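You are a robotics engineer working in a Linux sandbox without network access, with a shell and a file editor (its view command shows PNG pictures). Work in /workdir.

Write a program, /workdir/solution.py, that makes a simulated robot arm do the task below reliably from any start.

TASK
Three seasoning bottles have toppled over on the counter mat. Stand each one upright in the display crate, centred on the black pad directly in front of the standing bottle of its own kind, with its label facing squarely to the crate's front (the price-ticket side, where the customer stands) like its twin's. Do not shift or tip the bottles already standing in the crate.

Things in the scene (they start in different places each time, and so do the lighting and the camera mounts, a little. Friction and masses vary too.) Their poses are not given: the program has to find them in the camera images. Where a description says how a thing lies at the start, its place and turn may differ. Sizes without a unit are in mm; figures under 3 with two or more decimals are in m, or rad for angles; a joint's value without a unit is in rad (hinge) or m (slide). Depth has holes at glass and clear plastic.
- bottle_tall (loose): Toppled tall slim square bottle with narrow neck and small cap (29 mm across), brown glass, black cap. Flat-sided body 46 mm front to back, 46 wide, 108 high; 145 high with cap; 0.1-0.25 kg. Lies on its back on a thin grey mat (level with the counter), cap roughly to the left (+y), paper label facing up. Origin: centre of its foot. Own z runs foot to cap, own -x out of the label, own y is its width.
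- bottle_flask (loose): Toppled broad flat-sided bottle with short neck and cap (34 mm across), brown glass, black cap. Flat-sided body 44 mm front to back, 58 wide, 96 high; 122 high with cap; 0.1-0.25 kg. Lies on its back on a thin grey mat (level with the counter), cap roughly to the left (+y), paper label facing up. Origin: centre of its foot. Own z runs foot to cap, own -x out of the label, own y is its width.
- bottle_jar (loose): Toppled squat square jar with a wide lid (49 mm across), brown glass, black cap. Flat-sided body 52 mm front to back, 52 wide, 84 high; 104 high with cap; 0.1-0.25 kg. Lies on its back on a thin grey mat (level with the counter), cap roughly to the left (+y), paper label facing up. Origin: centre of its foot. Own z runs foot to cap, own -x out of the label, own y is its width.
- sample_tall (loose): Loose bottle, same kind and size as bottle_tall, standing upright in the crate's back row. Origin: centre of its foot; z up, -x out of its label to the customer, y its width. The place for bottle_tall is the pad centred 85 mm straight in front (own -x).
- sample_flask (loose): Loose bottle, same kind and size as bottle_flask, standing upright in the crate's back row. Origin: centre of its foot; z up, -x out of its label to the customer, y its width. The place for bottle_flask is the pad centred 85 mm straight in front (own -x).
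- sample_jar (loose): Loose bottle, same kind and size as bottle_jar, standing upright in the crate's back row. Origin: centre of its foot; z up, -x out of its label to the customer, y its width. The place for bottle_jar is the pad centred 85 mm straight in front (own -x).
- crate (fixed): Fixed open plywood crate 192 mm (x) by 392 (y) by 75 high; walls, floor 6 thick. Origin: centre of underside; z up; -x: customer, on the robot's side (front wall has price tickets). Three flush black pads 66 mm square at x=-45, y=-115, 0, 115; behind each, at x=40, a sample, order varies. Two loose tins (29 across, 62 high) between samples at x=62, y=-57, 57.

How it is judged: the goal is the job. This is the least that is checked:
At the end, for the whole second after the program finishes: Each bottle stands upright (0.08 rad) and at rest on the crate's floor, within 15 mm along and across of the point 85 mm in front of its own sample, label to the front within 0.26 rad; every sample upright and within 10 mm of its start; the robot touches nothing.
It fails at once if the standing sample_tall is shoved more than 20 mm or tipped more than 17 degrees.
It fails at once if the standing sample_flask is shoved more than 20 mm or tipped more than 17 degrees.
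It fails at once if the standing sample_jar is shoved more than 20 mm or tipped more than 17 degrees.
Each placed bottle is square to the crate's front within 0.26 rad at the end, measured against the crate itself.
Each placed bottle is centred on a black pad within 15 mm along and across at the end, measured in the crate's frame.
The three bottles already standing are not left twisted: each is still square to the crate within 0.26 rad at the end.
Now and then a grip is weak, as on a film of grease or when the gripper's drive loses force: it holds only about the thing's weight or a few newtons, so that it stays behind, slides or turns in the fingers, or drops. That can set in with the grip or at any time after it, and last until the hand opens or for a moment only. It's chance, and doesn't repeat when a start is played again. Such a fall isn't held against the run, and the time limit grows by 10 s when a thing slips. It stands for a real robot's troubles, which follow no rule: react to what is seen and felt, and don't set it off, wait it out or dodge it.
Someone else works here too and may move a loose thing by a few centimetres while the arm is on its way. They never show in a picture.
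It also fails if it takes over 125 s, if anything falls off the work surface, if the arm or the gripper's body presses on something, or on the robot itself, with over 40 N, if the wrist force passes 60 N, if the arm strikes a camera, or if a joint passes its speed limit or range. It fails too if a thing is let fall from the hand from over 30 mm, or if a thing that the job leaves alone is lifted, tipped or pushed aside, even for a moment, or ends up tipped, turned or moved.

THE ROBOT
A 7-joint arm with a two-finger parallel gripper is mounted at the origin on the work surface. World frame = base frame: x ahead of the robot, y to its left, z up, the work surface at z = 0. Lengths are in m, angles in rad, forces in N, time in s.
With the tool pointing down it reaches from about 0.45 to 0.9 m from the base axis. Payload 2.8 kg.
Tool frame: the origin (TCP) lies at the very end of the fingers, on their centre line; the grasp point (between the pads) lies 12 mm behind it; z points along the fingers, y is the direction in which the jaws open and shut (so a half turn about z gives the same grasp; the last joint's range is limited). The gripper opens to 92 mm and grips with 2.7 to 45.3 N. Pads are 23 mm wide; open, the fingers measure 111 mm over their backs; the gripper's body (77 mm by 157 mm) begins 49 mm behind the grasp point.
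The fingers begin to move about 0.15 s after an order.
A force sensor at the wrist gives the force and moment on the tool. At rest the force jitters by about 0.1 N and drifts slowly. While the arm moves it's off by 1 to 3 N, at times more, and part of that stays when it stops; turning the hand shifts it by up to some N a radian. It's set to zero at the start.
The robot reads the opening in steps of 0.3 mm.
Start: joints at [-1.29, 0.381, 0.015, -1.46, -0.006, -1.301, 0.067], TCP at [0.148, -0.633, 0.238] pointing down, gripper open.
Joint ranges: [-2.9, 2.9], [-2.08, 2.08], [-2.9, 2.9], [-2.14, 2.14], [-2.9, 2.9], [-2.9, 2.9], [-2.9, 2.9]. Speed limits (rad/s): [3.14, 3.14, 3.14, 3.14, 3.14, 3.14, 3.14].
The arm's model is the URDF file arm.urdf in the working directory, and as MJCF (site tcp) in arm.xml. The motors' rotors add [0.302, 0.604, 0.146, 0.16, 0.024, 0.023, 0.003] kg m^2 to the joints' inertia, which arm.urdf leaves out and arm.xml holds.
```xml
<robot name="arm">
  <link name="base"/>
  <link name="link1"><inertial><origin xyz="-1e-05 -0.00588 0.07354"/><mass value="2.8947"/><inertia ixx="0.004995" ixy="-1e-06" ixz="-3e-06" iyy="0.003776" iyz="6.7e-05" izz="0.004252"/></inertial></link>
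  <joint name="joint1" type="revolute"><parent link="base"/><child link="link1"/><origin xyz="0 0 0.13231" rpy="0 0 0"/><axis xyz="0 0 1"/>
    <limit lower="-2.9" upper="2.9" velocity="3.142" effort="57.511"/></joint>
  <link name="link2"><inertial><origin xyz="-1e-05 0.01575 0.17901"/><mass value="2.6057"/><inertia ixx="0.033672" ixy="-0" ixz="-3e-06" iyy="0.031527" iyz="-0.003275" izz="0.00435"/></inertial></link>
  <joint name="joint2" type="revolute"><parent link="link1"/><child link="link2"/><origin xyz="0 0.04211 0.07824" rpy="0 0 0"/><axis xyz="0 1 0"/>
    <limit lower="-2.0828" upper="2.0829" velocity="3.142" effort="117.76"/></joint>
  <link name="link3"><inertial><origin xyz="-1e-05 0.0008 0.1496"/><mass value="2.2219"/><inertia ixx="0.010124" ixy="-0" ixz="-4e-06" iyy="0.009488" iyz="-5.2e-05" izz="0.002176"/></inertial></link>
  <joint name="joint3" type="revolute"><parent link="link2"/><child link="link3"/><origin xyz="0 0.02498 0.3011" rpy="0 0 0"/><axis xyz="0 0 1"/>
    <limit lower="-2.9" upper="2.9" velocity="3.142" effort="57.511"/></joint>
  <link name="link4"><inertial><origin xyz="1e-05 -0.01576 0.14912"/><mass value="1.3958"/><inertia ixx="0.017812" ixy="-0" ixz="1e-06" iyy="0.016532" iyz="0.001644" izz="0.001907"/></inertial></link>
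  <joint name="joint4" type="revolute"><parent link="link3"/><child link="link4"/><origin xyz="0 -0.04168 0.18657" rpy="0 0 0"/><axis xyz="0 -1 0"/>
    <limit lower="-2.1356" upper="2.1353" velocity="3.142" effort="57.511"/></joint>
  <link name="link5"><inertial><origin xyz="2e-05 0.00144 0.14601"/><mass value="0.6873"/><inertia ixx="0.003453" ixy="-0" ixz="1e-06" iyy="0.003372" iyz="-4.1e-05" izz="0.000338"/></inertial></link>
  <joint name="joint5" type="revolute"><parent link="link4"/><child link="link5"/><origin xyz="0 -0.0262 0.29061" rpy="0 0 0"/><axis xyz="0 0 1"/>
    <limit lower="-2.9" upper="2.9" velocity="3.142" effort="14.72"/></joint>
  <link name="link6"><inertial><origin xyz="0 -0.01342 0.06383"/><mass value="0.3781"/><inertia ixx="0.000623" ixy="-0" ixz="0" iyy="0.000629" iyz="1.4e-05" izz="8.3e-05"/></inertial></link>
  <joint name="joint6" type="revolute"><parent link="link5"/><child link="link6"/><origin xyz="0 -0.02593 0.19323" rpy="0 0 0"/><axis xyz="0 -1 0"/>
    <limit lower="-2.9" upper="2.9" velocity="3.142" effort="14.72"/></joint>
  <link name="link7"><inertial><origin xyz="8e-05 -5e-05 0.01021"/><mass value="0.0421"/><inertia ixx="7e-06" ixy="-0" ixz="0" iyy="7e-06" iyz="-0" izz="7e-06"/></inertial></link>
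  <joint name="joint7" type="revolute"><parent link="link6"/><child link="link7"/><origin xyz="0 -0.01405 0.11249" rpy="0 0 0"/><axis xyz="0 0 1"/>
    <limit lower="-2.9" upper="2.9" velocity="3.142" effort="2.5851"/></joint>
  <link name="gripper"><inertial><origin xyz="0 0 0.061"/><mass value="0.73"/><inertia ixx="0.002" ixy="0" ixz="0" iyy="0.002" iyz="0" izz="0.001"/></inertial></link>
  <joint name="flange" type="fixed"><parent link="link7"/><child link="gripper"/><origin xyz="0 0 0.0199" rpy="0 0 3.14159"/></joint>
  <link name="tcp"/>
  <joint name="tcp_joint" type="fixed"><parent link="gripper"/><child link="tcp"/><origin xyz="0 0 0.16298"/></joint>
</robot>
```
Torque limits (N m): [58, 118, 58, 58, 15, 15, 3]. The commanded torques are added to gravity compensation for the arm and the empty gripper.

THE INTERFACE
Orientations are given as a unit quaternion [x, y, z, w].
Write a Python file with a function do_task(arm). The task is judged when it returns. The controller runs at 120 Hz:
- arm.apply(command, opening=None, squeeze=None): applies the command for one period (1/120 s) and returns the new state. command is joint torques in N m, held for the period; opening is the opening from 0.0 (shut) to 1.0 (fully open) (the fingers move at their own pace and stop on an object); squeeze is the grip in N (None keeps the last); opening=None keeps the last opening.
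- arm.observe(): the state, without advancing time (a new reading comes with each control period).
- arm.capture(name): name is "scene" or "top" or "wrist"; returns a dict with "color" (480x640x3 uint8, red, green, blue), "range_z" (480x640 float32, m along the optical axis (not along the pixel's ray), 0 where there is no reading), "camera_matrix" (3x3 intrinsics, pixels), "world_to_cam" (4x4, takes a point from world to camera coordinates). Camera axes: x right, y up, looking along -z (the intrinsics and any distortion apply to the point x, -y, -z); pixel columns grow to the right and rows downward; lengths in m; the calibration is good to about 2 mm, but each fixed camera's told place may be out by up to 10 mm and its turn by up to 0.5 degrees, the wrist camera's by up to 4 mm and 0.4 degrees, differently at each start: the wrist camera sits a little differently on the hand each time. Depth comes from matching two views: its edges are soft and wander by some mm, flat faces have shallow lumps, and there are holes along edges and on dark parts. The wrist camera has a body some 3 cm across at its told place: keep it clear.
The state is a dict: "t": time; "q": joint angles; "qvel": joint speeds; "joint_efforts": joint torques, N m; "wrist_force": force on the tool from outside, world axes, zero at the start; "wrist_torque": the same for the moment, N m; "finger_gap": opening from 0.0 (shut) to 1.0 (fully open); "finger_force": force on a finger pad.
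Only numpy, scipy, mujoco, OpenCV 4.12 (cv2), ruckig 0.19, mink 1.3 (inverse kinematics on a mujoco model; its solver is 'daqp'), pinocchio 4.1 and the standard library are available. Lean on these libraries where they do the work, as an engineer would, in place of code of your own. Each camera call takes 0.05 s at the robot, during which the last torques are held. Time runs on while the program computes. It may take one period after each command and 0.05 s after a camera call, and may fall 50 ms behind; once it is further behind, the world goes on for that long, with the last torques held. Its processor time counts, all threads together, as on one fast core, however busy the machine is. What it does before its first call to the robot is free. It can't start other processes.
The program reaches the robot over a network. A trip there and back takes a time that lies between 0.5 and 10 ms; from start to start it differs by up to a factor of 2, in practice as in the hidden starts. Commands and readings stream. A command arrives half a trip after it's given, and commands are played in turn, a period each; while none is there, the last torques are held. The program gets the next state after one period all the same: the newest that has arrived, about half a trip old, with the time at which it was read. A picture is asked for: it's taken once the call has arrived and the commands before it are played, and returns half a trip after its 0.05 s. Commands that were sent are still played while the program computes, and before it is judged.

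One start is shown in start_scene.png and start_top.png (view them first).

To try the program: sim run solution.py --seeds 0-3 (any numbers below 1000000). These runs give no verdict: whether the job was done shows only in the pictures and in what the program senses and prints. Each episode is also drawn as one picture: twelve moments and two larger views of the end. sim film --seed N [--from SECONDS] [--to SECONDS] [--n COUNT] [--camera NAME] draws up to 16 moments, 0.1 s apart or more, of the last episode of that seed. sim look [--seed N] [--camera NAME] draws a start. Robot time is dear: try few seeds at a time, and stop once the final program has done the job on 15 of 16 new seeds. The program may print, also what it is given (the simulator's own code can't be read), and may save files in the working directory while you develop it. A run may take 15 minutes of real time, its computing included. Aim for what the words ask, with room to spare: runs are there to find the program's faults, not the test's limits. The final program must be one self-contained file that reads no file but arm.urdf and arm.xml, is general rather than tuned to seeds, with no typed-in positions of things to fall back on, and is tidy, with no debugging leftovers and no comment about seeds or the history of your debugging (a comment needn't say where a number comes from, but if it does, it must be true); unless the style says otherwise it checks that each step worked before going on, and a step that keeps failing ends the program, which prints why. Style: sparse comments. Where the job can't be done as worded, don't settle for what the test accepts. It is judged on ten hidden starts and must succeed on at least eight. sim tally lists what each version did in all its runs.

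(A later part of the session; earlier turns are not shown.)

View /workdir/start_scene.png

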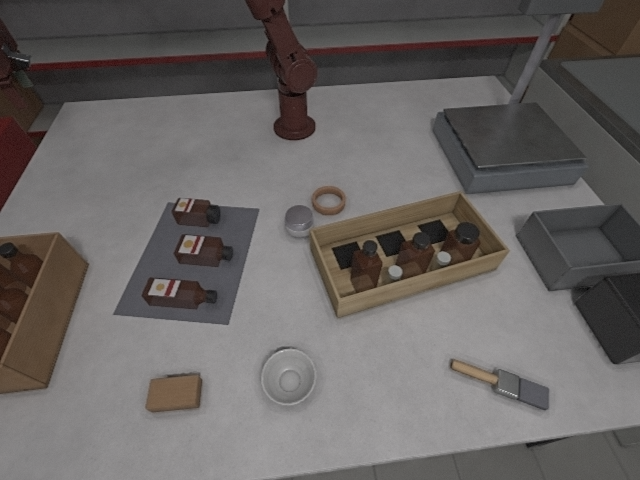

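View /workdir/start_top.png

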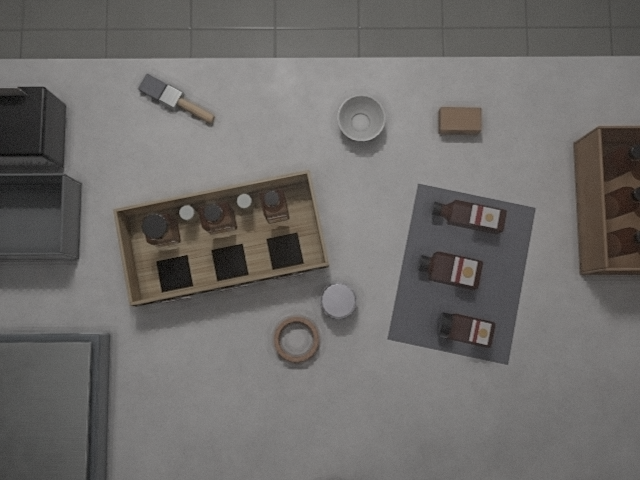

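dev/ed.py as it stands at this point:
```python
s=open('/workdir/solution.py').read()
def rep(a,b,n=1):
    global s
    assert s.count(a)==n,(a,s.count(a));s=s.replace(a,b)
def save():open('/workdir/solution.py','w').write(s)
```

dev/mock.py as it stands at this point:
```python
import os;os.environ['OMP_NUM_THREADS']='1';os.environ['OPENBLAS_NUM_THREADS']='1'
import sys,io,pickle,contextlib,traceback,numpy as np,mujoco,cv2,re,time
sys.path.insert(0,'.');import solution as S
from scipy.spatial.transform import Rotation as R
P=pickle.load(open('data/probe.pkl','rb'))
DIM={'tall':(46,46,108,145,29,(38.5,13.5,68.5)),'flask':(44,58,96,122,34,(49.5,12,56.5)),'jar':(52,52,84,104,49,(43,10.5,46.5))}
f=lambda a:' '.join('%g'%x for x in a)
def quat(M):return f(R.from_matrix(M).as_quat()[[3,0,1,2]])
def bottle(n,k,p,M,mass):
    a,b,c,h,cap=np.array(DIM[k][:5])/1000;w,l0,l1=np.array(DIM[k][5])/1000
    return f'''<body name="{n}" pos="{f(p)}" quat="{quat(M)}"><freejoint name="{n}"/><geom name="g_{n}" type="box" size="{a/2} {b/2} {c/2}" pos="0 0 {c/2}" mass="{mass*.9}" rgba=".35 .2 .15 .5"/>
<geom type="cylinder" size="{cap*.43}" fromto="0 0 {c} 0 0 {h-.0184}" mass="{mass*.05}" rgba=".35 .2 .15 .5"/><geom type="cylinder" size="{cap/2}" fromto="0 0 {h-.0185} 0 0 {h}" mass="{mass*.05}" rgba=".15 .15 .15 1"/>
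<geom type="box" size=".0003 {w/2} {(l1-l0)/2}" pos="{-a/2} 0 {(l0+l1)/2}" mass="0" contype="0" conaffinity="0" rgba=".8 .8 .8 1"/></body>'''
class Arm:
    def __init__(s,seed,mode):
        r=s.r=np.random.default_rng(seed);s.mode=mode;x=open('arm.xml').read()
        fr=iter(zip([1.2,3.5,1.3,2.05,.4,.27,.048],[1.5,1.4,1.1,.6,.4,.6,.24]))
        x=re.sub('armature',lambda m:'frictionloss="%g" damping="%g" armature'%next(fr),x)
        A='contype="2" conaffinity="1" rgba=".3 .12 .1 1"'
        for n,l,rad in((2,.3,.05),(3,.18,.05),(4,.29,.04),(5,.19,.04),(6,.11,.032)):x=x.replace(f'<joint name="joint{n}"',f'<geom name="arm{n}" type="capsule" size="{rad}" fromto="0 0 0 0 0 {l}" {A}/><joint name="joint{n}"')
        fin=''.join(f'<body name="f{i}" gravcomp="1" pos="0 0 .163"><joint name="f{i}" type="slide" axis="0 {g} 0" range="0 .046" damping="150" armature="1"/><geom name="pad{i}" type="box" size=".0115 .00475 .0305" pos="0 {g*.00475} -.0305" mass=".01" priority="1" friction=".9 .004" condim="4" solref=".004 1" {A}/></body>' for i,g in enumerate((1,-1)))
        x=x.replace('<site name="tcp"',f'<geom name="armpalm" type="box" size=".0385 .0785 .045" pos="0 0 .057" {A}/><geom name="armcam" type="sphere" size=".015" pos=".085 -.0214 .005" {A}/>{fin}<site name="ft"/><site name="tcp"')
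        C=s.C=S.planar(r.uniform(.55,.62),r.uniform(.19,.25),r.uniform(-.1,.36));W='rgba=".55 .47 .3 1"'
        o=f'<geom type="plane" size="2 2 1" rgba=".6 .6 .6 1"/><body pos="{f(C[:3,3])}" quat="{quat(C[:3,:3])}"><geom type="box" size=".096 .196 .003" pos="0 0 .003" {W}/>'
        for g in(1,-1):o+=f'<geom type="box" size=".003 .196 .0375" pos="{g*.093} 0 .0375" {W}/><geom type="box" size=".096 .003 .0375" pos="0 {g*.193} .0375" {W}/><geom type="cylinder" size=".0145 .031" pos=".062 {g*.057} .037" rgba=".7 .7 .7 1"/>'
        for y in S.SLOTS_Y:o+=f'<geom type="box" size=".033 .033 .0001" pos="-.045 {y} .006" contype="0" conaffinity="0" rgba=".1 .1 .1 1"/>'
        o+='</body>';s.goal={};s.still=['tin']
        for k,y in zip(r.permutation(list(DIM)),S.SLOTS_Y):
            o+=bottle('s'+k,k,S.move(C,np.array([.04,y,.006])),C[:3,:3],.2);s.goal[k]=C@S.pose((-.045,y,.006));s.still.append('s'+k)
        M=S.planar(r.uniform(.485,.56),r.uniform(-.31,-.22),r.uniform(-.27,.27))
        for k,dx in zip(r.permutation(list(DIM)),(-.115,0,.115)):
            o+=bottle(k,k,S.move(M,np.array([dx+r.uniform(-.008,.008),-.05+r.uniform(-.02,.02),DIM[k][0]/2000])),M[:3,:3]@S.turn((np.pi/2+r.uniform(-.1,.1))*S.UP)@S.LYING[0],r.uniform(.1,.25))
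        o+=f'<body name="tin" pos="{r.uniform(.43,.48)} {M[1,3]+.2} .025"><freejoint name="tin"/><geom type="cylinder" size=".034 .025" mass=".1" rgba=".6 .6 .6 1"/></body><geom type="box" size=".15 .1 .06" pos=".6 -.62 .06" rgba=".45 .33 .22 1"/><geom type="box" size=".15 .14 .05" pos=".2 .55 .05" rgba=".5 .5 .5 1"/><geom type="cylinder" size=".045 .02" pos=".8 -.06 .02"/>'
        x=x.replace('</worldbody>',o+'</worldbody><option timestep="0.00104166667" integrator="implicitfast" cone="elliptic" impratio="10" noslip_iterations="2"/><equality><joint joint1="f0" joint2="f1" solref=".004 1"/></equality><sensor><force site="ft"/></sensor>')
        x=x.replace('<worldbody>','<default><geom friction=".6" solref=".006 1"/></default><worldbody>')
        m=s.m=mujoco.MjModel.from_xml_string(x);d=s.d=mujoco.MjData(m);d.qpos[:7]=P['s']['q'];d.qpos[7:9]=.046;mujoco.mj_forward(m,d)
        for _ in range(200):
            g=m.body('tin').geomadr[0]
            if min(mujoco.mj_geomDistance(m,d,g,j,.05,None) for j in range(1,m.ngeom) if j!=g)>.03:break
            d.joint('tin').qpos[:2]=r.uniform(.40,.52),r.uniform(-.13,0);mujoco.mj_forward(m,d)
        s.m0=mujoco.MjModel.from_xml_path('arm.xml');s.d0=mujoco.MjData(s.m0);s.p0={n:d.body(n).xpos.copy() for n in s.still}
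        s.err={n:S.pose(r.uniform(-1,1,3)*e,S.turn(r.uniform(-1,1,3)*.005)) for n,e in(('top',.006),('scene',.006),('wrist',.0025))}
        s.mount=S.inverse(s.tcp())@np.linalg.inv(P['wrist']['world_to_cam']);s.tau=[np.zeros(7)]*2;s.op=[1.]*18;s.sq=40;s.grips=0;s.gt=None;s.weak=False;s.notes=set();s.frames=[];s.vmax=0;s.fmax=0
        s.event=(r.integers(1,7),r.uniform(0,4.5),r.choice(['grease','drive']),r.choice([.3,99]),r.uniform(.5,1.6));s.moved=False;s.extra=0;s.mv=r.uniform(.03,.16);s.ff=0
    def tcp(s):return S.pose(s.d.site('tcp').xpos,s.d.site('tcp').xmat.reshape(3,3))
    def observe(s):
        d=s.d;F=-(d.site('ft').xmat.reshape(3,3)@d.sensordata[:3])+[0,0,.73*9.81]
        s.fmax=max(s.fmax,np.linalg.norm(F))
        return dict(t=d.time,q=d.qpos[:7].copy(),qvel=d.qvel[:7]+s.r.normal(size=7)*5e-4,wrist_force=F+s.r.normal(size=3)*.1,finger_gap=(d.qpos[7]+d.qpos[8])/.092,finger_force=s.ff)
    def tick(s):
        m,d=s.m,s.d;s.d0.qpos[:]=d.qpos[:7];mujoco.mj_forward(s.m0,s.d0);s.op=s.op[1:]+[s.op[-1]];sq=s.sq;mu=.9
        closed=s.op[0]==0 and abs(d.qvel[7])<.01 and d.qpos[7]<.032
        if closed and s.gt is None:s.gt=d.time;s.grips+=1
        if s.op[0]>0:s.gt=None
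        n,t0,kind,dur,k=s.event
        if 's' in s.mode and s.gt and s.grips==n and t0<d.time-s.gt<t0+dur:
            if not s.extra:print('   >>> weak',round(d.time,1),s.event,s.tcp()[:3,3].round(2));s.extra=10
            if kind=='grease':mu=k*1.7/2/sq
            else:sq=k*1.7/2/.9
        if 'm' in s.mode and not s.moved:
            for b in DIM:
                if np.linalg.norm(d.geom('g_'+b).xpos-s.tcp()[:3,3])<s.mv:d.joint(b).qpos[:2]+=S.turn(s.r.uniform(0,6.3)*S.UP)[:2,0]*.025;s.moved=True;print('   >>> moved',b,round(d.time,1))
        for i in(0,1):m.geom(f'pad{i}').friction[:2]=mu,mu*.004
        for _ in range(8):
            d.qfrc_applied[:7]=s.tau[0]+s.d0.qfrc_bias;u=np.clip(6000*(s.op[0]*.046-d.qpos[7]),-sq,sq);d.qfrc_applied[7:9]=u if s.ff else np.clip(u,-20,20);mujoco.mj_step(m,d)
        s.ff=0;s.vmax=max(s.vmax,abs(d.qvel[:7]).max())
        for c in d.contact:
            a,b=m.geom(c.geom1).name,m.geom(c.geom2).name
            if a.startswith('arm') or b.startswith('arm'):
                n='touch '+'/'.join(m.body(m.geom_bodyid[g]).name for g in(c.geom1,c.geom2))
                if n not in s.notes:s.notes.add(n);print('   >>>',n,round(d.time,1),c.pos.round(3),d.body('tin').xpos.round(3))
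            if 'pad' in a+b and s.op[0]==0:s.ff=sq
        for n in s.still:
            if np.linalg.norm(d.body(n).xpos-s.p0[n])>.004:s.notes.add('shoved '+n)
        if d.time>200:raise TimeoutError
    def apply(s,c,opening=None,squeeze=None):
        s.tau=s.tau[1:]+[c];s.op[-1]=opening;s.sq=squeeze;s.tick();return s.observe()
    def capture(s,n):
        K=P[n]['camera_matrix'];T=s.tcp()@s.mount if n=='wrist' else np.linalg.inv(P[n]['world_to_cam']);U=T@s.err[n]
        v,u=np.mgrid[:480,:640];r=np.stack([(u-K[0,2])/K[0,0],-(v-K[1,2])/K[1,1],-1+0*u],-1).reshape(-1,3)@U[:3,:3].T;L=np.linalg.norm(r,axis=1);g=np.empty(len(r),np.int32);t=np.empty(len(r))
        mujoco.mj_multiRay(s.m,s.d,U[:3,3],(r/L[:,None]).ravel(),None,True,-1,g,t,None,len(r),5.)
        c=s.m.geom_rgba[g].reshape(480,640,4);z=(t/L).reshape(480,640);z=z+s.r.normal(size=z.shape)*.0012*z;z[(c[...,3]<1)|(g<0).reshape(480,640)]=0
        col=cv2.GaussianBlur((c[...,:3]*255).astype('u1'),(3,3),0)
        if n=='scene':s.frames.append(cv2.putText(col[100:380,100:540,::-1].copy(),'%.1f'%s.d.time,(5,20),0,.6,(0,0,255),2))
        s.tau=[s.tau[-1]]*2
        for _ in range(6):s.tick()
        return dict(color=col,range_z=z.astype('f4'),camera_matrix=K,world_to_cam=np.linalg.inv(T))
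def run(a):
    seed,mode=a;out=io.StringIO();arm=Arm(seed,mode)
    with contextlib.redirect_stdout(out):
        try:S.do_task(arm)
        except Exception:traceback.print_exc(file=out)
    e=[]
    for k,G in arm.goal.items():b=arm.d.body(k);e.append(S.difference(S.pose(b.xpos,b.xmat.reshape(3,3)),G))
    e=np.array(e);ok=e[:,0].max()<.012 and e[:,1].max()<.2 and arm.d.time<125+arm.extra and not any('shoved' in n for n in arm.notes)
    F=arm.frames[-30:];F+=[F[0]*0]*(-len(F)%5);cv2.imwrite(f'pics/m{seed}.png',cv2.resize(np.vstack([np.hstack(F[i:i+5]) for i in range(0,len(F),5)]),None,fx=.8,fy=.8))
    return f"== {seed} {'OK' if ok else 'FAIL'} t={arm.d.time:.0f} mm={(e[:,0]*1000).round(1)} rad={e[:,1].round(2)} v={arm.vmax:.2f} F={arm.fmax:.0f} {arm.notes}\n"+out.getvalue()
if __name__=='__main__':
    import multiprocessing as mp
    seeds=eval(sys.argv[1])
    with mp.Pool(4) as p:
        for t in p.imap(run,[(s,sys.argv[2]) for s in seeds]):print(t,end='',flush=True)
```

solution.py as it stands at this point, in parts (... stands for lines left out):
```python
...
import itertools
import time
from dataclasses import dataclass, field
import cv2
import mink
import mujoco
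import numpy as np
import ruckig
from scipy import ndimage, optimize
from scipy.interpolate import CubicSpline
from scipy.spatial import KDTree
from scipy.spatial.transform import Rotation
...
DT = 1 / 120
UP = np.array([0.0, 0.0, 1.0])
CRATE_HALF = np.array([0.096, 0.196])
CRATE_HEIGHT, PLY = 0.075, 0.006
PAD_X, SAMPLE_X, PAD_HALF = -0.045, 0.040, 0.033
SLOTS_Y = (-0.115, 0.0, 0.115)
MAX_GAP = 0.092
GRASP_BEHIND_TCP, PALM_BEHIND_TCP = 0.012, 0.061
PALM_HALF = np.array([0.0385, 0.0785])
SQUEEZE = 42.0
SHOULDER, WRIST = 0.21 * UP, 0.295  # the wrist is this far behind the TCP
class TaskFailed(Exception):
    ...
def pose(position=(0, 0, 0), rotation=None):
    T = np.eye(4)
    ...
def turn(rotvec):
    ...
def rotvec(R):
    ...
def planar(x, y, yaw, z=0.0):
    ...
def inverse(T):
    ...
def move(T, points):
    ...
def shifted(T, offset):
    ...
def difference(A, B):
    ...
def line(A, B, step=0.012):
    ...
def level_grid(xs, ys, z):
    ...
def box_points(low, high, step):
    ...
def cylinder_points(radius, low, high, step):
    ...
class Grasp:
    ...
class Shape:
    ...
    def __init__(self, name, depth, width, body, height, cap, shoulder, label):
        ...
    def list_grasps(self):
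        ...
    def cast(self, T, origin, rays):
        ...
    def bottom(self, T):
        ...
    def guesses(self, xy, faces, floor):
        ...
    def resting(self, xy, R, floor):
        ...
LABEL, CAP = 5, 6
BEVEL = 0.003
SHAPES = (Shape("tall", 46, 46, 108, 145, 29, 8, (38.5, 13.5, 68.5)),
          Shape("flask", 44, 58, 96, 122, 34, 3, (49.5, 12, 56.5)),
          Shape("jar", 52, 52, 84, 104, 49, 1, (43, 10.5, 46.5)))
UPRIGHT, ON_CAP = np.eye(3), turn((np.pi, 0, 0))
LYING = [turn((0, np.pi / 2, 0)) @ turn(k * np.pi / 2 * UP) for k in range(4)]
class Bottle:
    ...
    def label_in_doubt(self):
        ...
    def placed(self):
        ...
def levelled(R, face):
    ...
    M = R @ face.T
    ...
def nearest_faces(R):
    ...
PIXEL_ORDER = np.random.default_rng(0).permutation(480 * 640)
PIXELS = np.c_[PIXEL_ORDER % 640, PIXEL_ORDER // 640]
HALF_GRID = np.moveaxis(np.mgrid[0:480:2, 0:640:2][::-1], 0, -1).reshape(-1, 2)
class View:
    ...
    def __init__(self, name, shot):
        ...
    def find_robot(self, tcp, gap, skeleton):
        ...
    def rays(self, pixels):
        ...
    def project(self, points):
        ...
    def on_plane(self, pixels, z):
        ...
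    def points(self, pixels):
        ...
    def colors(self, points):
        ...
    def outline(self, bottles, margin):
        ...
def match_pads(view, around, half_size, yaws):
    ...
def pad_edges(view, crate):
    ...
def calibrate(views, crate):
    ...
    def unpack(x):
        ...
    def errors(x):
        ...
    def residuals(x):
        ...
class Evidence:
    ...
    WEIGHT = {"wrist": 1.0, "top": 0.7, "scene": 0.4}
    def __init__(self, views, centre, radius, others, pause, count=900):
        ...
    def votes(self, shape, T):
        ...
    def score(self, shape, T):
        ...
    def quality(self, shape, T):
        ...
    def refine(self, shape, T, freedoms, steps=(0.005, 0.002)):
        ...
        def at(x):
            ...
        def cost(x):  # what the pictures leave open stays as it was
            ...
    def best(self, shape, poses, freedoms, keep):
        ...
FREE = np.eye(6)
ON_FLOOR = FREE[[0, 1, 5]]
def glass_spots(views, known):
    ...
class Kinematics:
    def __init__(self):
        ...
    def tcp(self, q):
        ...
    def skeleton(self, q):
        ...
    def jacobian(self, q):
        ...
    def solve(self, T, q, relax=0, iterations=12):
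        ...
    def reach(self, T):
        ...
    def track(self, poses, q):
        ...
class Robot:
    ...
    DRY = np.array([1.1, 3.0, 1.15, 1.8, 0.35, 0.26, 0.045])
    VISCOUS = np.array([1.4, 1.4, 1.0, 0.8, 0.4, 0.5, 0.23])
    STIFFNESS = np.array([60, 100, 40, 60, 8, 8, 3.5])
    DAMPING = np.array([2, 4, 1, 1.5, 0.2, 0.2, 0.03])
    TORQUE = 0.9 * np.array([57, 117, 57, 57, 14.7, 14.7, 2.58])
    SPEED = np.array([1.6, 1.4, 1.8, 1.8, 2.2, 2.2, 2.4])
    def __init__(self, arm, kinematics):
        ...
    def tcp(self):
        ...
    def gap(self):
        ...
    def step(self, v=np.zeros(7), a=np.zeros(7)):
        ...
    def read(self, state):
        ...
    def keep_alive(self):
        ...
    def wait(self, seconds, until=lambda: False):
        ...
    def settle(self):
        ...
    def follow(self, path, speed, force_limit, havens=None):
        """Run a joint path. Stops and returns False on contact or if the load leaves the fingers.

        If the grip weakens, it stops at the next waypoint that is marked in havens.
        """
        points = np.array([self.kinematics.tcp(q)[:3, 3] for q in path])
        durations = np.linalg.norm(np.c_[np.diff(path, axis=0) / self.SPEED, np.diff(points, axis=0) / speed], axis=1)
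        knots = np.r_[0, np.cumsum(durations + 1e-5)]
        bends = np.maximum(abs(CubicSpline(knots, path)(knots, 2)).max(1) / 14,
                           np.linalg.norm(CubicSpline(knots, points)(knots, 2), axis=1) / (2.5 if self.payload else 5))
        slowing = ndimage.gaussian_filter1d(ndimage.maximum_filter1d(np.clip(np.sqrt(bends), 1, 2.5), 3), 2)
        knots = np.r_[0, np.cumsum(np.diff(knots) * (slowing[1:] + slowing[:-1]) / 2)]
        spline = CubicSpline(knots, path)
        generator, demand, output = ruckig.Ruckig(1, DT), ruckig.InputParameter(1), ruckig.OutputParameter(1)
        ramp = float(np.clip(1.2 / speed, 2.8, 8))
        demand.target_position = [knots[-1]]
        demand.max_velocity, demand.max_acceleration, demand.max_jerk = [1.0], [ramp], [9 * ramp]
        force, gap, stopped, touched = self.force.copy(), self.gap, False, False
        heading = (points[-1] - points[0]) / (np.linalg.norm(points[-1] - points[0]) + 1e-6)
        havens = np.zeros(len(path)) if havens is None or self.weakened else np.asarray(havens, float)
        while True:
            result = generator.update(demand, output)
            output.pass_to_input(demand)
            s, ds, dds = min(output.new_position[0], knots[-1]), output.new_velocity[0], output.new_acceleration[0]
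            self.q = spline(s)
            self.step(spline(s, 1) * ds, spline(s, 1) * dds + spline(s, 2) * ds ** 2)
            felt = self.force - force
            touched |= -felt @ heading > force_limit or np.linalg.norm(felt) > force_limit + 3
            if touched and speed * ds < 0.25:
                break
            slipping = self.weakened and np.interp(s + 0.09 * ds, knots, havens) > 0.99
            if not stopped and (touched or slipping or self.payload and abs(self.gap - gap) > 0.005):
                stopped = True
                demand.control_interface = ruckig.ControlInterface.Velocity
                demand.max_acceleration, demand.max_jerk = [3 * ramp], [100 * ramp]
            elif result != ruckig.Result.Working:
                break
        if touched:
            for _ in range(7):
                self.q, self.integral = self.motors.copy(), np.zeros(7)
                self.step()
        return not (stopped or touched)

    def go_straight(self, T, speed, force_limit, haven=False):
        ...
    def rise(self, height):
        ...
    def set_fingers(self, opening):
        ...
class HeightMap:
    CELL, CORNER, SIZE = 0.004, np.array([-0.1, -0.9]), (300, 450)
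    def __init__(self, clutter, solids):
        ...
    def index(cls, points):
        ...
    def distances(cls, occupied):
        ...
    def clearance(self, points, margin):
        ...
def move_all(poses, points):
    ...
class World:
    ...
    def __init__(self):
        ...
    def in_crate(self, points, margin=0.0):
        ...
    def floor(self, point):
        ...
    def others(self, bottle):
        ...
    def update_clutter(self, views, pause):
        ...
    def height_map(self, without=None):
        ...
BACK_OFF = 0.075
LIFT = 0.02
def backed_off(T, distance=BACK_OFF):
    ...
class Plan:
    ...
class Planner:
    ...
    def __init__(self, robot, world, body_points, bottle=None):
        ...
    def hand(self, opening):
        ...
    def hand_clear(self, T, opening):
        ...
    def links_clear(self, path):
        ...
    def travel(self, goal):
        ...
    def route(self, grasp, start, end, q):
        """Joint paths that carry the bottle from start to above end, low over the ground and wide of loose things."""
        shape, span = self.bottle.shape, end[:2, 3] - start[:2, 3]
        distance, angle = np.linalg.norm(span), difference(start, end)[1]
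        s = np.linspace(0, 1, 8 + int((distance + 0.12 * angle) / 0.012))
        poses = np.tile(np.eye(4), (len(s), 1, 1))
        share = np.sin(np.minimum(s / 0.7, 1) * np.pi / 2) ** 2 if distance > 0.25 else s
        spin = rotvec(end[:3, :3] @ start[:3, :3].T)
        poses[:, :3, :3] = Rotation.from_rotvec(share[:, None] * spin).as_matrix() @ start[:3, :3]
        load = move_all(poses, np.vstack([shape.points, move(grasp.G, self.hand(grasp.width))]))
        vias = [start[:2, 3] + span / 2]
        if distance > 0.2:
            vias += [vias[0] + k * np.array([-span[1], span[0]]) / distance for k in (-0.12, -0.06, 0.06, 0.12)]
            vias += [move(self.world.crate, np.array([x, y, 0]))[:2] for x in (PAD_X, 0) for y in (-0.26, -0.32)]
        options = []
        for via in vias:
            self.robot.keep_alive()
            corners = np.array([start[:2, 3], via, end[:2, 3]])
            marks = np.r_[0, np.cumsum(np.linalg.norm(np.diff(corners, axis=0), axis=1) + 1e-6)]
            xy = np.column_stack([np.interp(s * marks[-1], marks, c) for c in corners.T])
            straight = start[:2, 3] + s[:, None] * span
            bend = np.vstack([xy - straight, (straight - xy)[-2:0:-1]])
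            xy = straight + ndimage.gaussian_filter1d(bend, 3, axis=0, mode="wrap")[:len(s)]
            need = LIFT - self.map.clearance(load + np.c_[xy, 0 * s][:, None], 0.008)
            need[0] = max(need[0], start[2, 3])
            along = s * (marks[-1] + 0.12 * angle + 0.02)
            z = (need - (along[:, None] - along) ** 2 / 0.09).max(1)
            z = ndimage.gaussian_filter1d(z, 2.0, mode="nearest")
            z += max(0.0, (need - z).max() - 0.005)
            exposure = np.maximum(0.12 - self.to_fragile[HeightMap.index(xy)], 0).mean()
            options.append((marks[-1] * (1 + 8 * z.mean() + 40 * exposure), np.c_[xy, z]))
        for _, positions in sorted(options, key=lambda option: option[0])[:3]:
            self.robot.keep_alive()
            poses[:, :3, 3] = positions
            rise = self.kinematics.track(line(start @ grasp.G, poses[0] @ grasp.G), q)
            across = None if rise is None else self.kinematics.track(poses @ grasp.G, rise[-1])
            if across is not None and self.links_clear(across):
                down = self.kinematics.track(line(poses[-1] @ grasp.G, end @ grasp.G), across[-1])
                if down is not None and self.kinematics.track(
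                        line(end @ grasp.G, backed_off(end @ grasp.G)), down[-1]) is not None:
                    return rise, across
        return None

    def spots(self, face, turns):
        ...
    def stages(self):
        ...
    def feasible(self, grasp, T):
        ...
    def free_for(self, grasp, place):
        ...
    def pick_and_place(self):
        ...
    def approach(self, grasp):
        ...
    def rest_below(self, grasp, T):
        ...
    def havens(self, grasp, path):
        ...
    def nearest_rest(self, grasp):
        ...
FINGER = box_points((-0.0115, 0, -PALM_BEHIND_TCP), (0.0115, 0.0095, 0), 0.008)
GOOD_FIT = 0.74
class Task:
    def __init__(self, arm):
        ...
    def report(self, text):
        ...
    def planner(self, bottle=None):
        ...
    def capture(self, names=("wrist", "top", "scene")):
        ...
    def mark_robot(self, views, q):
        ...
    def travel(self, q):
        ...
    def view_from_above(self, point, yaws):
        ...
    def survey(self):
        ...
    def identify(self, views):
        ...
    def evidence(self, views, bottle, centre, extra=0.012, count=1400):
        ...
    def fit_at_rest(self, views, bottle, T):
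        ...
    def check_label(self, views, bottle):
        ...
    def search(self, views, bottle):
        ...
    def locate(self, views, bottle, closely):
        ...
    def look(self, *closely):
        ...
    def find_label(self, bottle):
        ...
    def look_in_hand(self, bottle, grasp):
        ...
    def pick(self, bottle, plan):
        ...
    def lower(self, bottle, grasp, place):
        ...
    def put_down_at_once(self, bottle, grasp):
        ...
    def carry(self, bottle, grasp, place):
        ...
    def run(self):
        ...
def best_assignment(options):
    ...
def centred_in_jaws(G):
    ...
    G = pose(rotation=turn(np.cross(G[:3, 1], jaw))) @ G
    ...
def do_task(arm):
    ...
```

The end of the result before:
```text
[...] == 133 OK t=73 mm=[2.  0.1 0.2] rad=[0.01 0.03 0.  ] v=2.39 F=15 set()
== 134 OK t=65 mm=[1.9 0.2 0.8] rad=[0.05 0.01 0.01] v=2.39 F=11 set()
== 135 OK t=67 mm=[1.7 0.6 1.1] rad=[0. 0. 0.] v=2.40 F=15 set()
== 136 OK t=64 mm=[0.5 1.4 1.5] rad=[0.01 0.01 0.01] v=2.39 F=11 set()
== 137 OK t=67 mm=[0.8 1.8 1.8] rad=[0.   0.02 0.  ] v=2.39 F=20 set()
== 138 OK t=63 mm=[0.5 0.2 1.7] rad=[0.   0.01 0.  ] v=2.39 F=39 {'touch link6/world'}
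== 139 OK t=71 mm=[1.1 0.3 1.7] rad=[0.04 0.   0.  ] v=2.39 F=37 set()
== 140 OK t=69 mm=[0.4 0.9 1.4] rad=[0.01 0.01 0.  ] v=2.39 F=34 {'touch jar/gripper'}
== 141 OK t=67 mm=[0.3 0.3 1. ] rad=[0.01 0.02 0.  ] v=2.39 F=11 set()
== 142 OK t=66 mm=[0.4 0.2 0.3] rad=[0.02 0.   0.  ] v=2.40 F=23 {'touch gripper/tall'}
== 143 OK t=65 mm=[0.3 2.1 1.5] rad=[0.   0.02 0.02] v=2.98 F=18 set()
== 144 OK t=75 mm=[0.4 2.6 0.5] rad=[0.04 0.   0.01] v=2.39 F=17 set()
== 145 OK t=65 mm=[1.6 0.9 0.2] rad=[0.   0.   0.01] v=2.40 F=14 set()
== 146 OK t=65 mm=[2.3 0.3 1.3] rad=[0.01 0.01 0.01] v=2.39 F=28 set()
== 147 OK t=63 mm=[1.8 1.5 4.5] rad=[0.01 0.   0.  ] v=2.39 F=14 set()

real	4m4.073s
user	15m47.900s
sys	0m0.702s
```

```bash
cd /workdir; for s in 138 143 129 116 122; do awk "/^== /{p=(\$2==$s)} p" dev/m.txt; done; cat > dev/dbg3.py <<'E'
import sys;sys.path.insert(0,'dev')
import mock,numpy as np;S=mock.S
np.set_printoptions(precision=2,suppress=True,linewidth=200)
of=S.Robot.follow
def fol(self,path,*a):
    v=self.arm.vmax;n=len(self.arm.notes);r=of(self,path,*a)
    if self.arm.vmax>max(v,2.5) or len(self.arm.notes)>n:print(self.state['t'],a[:2],self.arm.vmax,sys._getframe(1).f_code.co_name,'\n',path[::max(1,len(path)//14)],[self.kinematics.skeleton(q)[5,0] for q in path[::8]])
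    return r
S.Robot.follow=fol
import multiprocessing as mp
with mp.Pool(4) as p:
    for t in p.imap(mock.run,[(s,'sm') for s in (138,143)]):print(t)
E
python3 dev/dbg3.py
```

```text
== 138 OK t=63 mm=[0.5 0.2 1.7] rad=[0.   0.01 0.  ] v=2.39 F=39 {'touch link6/world'}
   4.6 s  flask: turning it on the counter
   >>> moved flask 5.7
   6.5 s  flask: the scene has changed
   6.8 s  flask: turning it on the counter
   >>> weak 11.0 (np.int64(1), 1.679813388826569, np.str_('grease'), np.float64(0.3), 1.3994692427543547) [ 0.55 -0.27  0.05]
   >>> touch link6/world 13.2 [ 0.566 -0.52   0.12 ] [ 0.45  -0.057  0.025]
  15.2 s  flask: to its pad
  24.7 s  jar: turning it on the counter
  33.7 s  jar: to its pad
  43.4 s  tall: turning it on the counter
  52.5 s  tall: to its pad
  63.3 s  all three bottles stand on their pads
== 143 OK t=65 mm=[0.3 2.1 1.5] rad=[0.   0.02 0.02] v=2.98 F=18 set()
   4.7 s  flask: turning it on the counter
   >>> moved flask 6.9
   7.0 s  flask: no sound grip
   8.0 s  flask: turning it on the counter
  16.1 s  flask: to its pad
  26.2 s  jar: turning it on the counter
   >>> weak 33.5 (np.int64(3), 3.755864950883266, np.str_('grease'), np.float64(0.3), 0.5540252717922004) [ 0.65 -0.25  0.05]
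  35.2 s  jar: to its pad
  44.3 s  tall: turning it on the counter
  53.7 s  tall: to its pad
  64.6 s  all three bottles stand on their pads
== 129 OK t=91 mm=[2.9 0.3 0.2] rad=[0.01 0.01 0.01] v=2.40 F=17 set()
   4.6 s  tall: turning it on the counter
   >>> moved tall 5.6
   6.3 s  tall: the scene has changed
   6.8 s  jar: turning it on the counter
  14.2 s  tall: turning it on the counter
  23.4 s  tall: to its pad
  33.6 s  jar: turning it on the counter
  42.9 s  jar: to its pad
   >>> weak 46.5 (np.int64(5), 0.634704840927846, np.str_('grease'), np.float64(99.0), 0.8203335790167986) [ 0.56 -0.24  0.07]
  48.1 s  jar: dropped
  53.8 s  jar: turning it on the counter
  62.2 s  jar: to its pad
  71.5 s  flask: turning it on the counter
  80.6 s  flask: to its pad
  90.6 s  all three bottles stand on their pads
== 116 OK t=72 mm=[1.8 2.2 2.8] rad=[0.   0.   0.03] v=2.40 F=57 set()
   4.7 s  jar: turning it on the counter
   >>> moved jar 6.4
   6.9 s  jar: the scene has changed
   7.4 s  jar: turning it on the counter
  15.7 s  jar: to its pad
   >>> weak 21.7 (np.int64(2), 2.956520799887515, np.str_('grease'), np.float64(99.0), 0.7166838704501879) [0.41 0.07 0.07]
  22.1 s  jar: the grip has weakened, putting it down
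  26.1 s  jar: to its pad
  34.7 s  flask: turning it on the counter
  43.7 s  flask: to its pad
  53.4 s  tall: turning it on the counter
  62.0 s  tall: to its pad
  71.9 s  all three bottles stand on their pads
== 122 OK t=65 mm=[0.9 0.5 0.2] rad=[0.   0.01 0.01] v=2.39 F=54 set()
   4.6 s  flask: turning it on the counter
   >>> moved flask 6.6
   6.8 s  flask: no sound grip
   7.7 s  flask: turning it on the counter
  16.1 s  flask: to its pad
  26.4 s  tall: turning it on the counter
  35.7 s  tall: to its pad
  45.6 s  jar: turning it on the counter
  54.8 s  jar: to its pad
   >>> weak 61.3 (np.int64(6), 3.488937977078514, np.str_('grease'), np.float64(0.3), 0.8710141505568332) [0.57 0.08 0.11]
  64.9 s  all three bottles stand on their pads
== 138 OK t=63 mm=[0.4 0.2 1.8] rad=[0.03 0.01 0.01] v=2.39 F=15 set()
   4.6 s  flask: turning it on the counter
   >>> moved flask 5.7
   6.5 s  flask: the scene has changed
   6.9 s  flask: turning it on the counter
   >>> weak 10.8 (np.int64(1), 1.679813388826569, np.str_('grease'), np.float64(0.3), 1.3994692427543547) [ 0.53 -0.25  0.05]
  14.7 s  flask: to its pad
  24.2 s  jar: turning it on the counter
  33.2 s  jar: to its pad
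  43.0 s  tall: turning it on the counter
  52.0 s  tall: to its pad
  62.8 s  all three bottles stand on their pads

== 143 OK t=65 mm=[0.5 2.4 2.6] rad=[0.01 0.   0.02] v=2.39 F=15 set()
   4.6 s  flask: turning it on the counter
   >>> moved flask 6.9
   7.6 s  flask: no sound grip
   8.7 s  flask: turning it on the counter
  16.7 s  flask: to its pad
  26.2 s  jar: turning it on the counter
   >>> weak 33.4 (np.int64(3), 3.755864950883266, np.str_('grease'), np.float64(0.3), 0.5540252717922004) [ 0.65 -0.25  0.05]
  35.2 s  jar: to its pad
  44.4 s  tall: turning it on the counter
  53.7 s  tall: to its pad
  64.6 s  all three bottles stand on their pads
```

```bash
cd /workdir; cat > dev/e5.py <<'E'
from ed import *
rep('''            if across is not None and self.links_clear(across):
                down = self.kinematics.track(line(poses[-1] @ grasp.G, end @ grasp.G), across[-1])
                if down is not None and self.kinematics.track(
                        line(end @ grasp.G, backed_off(end @ grasp.G)), down[-1]) is not None:
                    return rise, across
''','''            if across is not None and self.links_clear(across):
                hand = end @ grasp.G
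                rest = self.kinematics.track(line(poses[-1] @ grasp.G, hand) + line(hand, backed_off(hand)), across[-1])
                if rest is not None and self.links_clear(rest):
                    return rise, across
''')
rep('''        demand.max_velocity, demand.max_acceleration, demand.max_jerk = [1.0], [ramp], [9 * ramp]
''','''        fastest = abs(spline(np.linspace(0, knots[-1], 300), 1)).max()
        demand.max_velocity = [1 / max(1.0, fastest / self.SPEED.max())]
        demand.max_acceleration, demand.max_jerk = [ramp], [9 * ramp]
''')
save()
E
cd dev; python3 e5.py; cd ..; python3 - <<'E'
s=open('dev/mock.py').read()
s=s.replace("        s.ff=0;s.vmax=","        if abs(d.qvel[:7]).max()>2.6>s.vmax:print('   >>> fast',d.time,d.qvel[:7].round(1),[x.name for x in traceback.extract_stack()[-8:]])\n        s.ff=0;s.vmax=")
open('dev/mock.py','w').write(s)
E
rm data/r*; cat solution.py dev/tail.py > dev/logged.py; sim run dev/logged.py --seeds 7-10;  python3 dev/mock.py "range(200,260)" sm > dev/m.txt; grep -E '==|fast' dev/m.txt | grep -vE 'OK t=[678].* v=2.[34].* F=[1-4]. set\(\)'
```

```text
seed 7: ran (67.73 s, 0.92 s of it while the program computed)
  peaks (forces smoothed over 0.04 s; joint_speed as a share of its limit): {'wrist_N': 4.38, 'joint_speed': 0.76}
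  printed:
       5.0 s  tall: turning it on the counter
      14.2 s  tall: to its pad
      24.5 s  flask: turning it on the counter
      34.2 s  flask: to its pad
      44.3 s  jar: turning it on the counter
      54.7 s  jar: to its pad
      65.7 s  all three bottles stand on their pads
    tall off by [0.001  0.0057]
    flask off by [0.0011 0.0359]
    jar off by [0.0012 0.0021]
    data/r502.pkl
seed 8: ran (67.38 s, 0.88 s of it while the program computed)
  peaks (forces smoothed over 0.04 s; joint_speed as a share of its limit): {'wrist_N': 3.44, 'joint_speed': 0.76}
  printed:
       6.3 s  flask: turning it on the counter
      15.2 s  flask: to its pad
      24.9 s  tall: turning it on the counter
      34.4 s  tall: to its pad
      44.9 s  jar: turning it on the counter
      54.5 s  jar: to its pad
      65.3 s  all three bottles stand on their pads
    flask off by [0.0016 0.0065]
    tall off by [0.0009 0.0058]
    jar off by [0.001  0.0097]
    data/r3.pkl
seed 9: ran (68.43 s, 0.9 s of it while the program computed)
  peaks (forces smoothed over 0.04 s; joint_speed as a share of its limit): {'wrist_N': 3.98, 'joint_speed': 0.76}
  printed:
       5.3 s  jar: turning it on the counter
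      15.3 s  jar: to its pad
      26.1 s  flask: turning it on the counter
      32.9 s  flask: slipping, putting it down
      33.8 s  flask: the grip has weakened, putting it down
      35.8 s  flask: to its pad
      46.0 s  tall: turning it on the counter
      55.6 s  tall: to its pad
      66.4 s  all three bottles stand on their pads
    jar off by [0.0011 0.0161]
    flask off by [0.0012 0.0054]
    tall off by [0.0007 0.0301]
    data/r484.pkl
seed 10: ran (67.22 s, 0.98 s of it while the program computed)
  peaks (forces smoothed over 0.04 s; joint_speed as a share of its limit): {'wrist_N': 3.91, 'joint_speed': 0.76}
  printed:
       5.4 s  flask: turning it on the counter
      14.8 s  flask: to its pad
      24.6 s  tall: turning it on the counter
      34.0 s  tall: to its pad
      44.6 s  jar: turning it on the counter
      54.4 s  jar: to its pad
      65.1 s  all three bottles stand on their pads
    flask off by [0.0007 0.0342]
    tall off by [0.0014 0.0056]
    jar off by [0.0002 0.005 ]
    data/r606.pkl
seed 7 drawn, picture: /workdir/pics/film_15_7.png
seed 8 drawn, picture: /workdir/pics/film_15_8.png
seed 9 drawn, picture: /workdir/pics/film_15_9.png
seed 10 drawn, picture: /workdir/pics/film_15_10.png
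4 run
== 220 OK t=70 mm=[0.4 2.3 1.8] rad=[0.   0.02 0.01] v=2.40 F=28 {'touch jar/gripper'}
== 229 OK t=70 mm=[0.4 0.3 1.6] rad=[0.   0.01 0.  ] v=2.39 F=21 {'touch jar/gripper'}
== 231 OK t=77 mm=[2.  0.5 0.9] rad=[0.01 0.   0.  ] v=2.39 F=69 set()
== 238 OK t=71 mm=[0.3 2.4 1.4] rad=[0.   0.   0.01] v=2.40 F=20 {'touch gripper/tall'}
== 241 OK t=66 mm=[2.3 0.2 0.7] rad=[0.02 0.   0.01] v=2.40 F=17 {'touch tall/gripper'}
== 246 OK t=63 mm=[0.8 2.4 1.1] rad=[0.03 0.01 0.01] v=2.40 F=15 {'touch tall/gripper'}
== 247 OK t=67 mm=[0.1 0.1 0.6] rad=[0.02 0.   0.01] v=2.39 F=46 {'touch jar/gripper'}
== 251 OK t=64 mm=[0.3 2.2 2.1] rad=[0.02 0.02 0.01] v=2.39 F=15 {'touch flask/gripper'}
== 252 OK t=65 mm=[0.2 0.4 1.7] rad=[0. 0. 0.] v=2.40 F=62 set()
== 257 OK t=67 mm=[2.  0.4 0.3] rad=[0.01 0.   0.  ] v=2.39 F=83 set()
== 258 OK t=65 mm=[0.  0.1 0.7] rad=[0.01 0.02 0.01] v=2.39 F=25 {'touch jar/gripper'}
== 259 OK t=64 mm=[0.3 0.1 2.5] rad=[0.12 0.01 0.  ] v=2.39 F=15 {'touch tall/gripper'}
```

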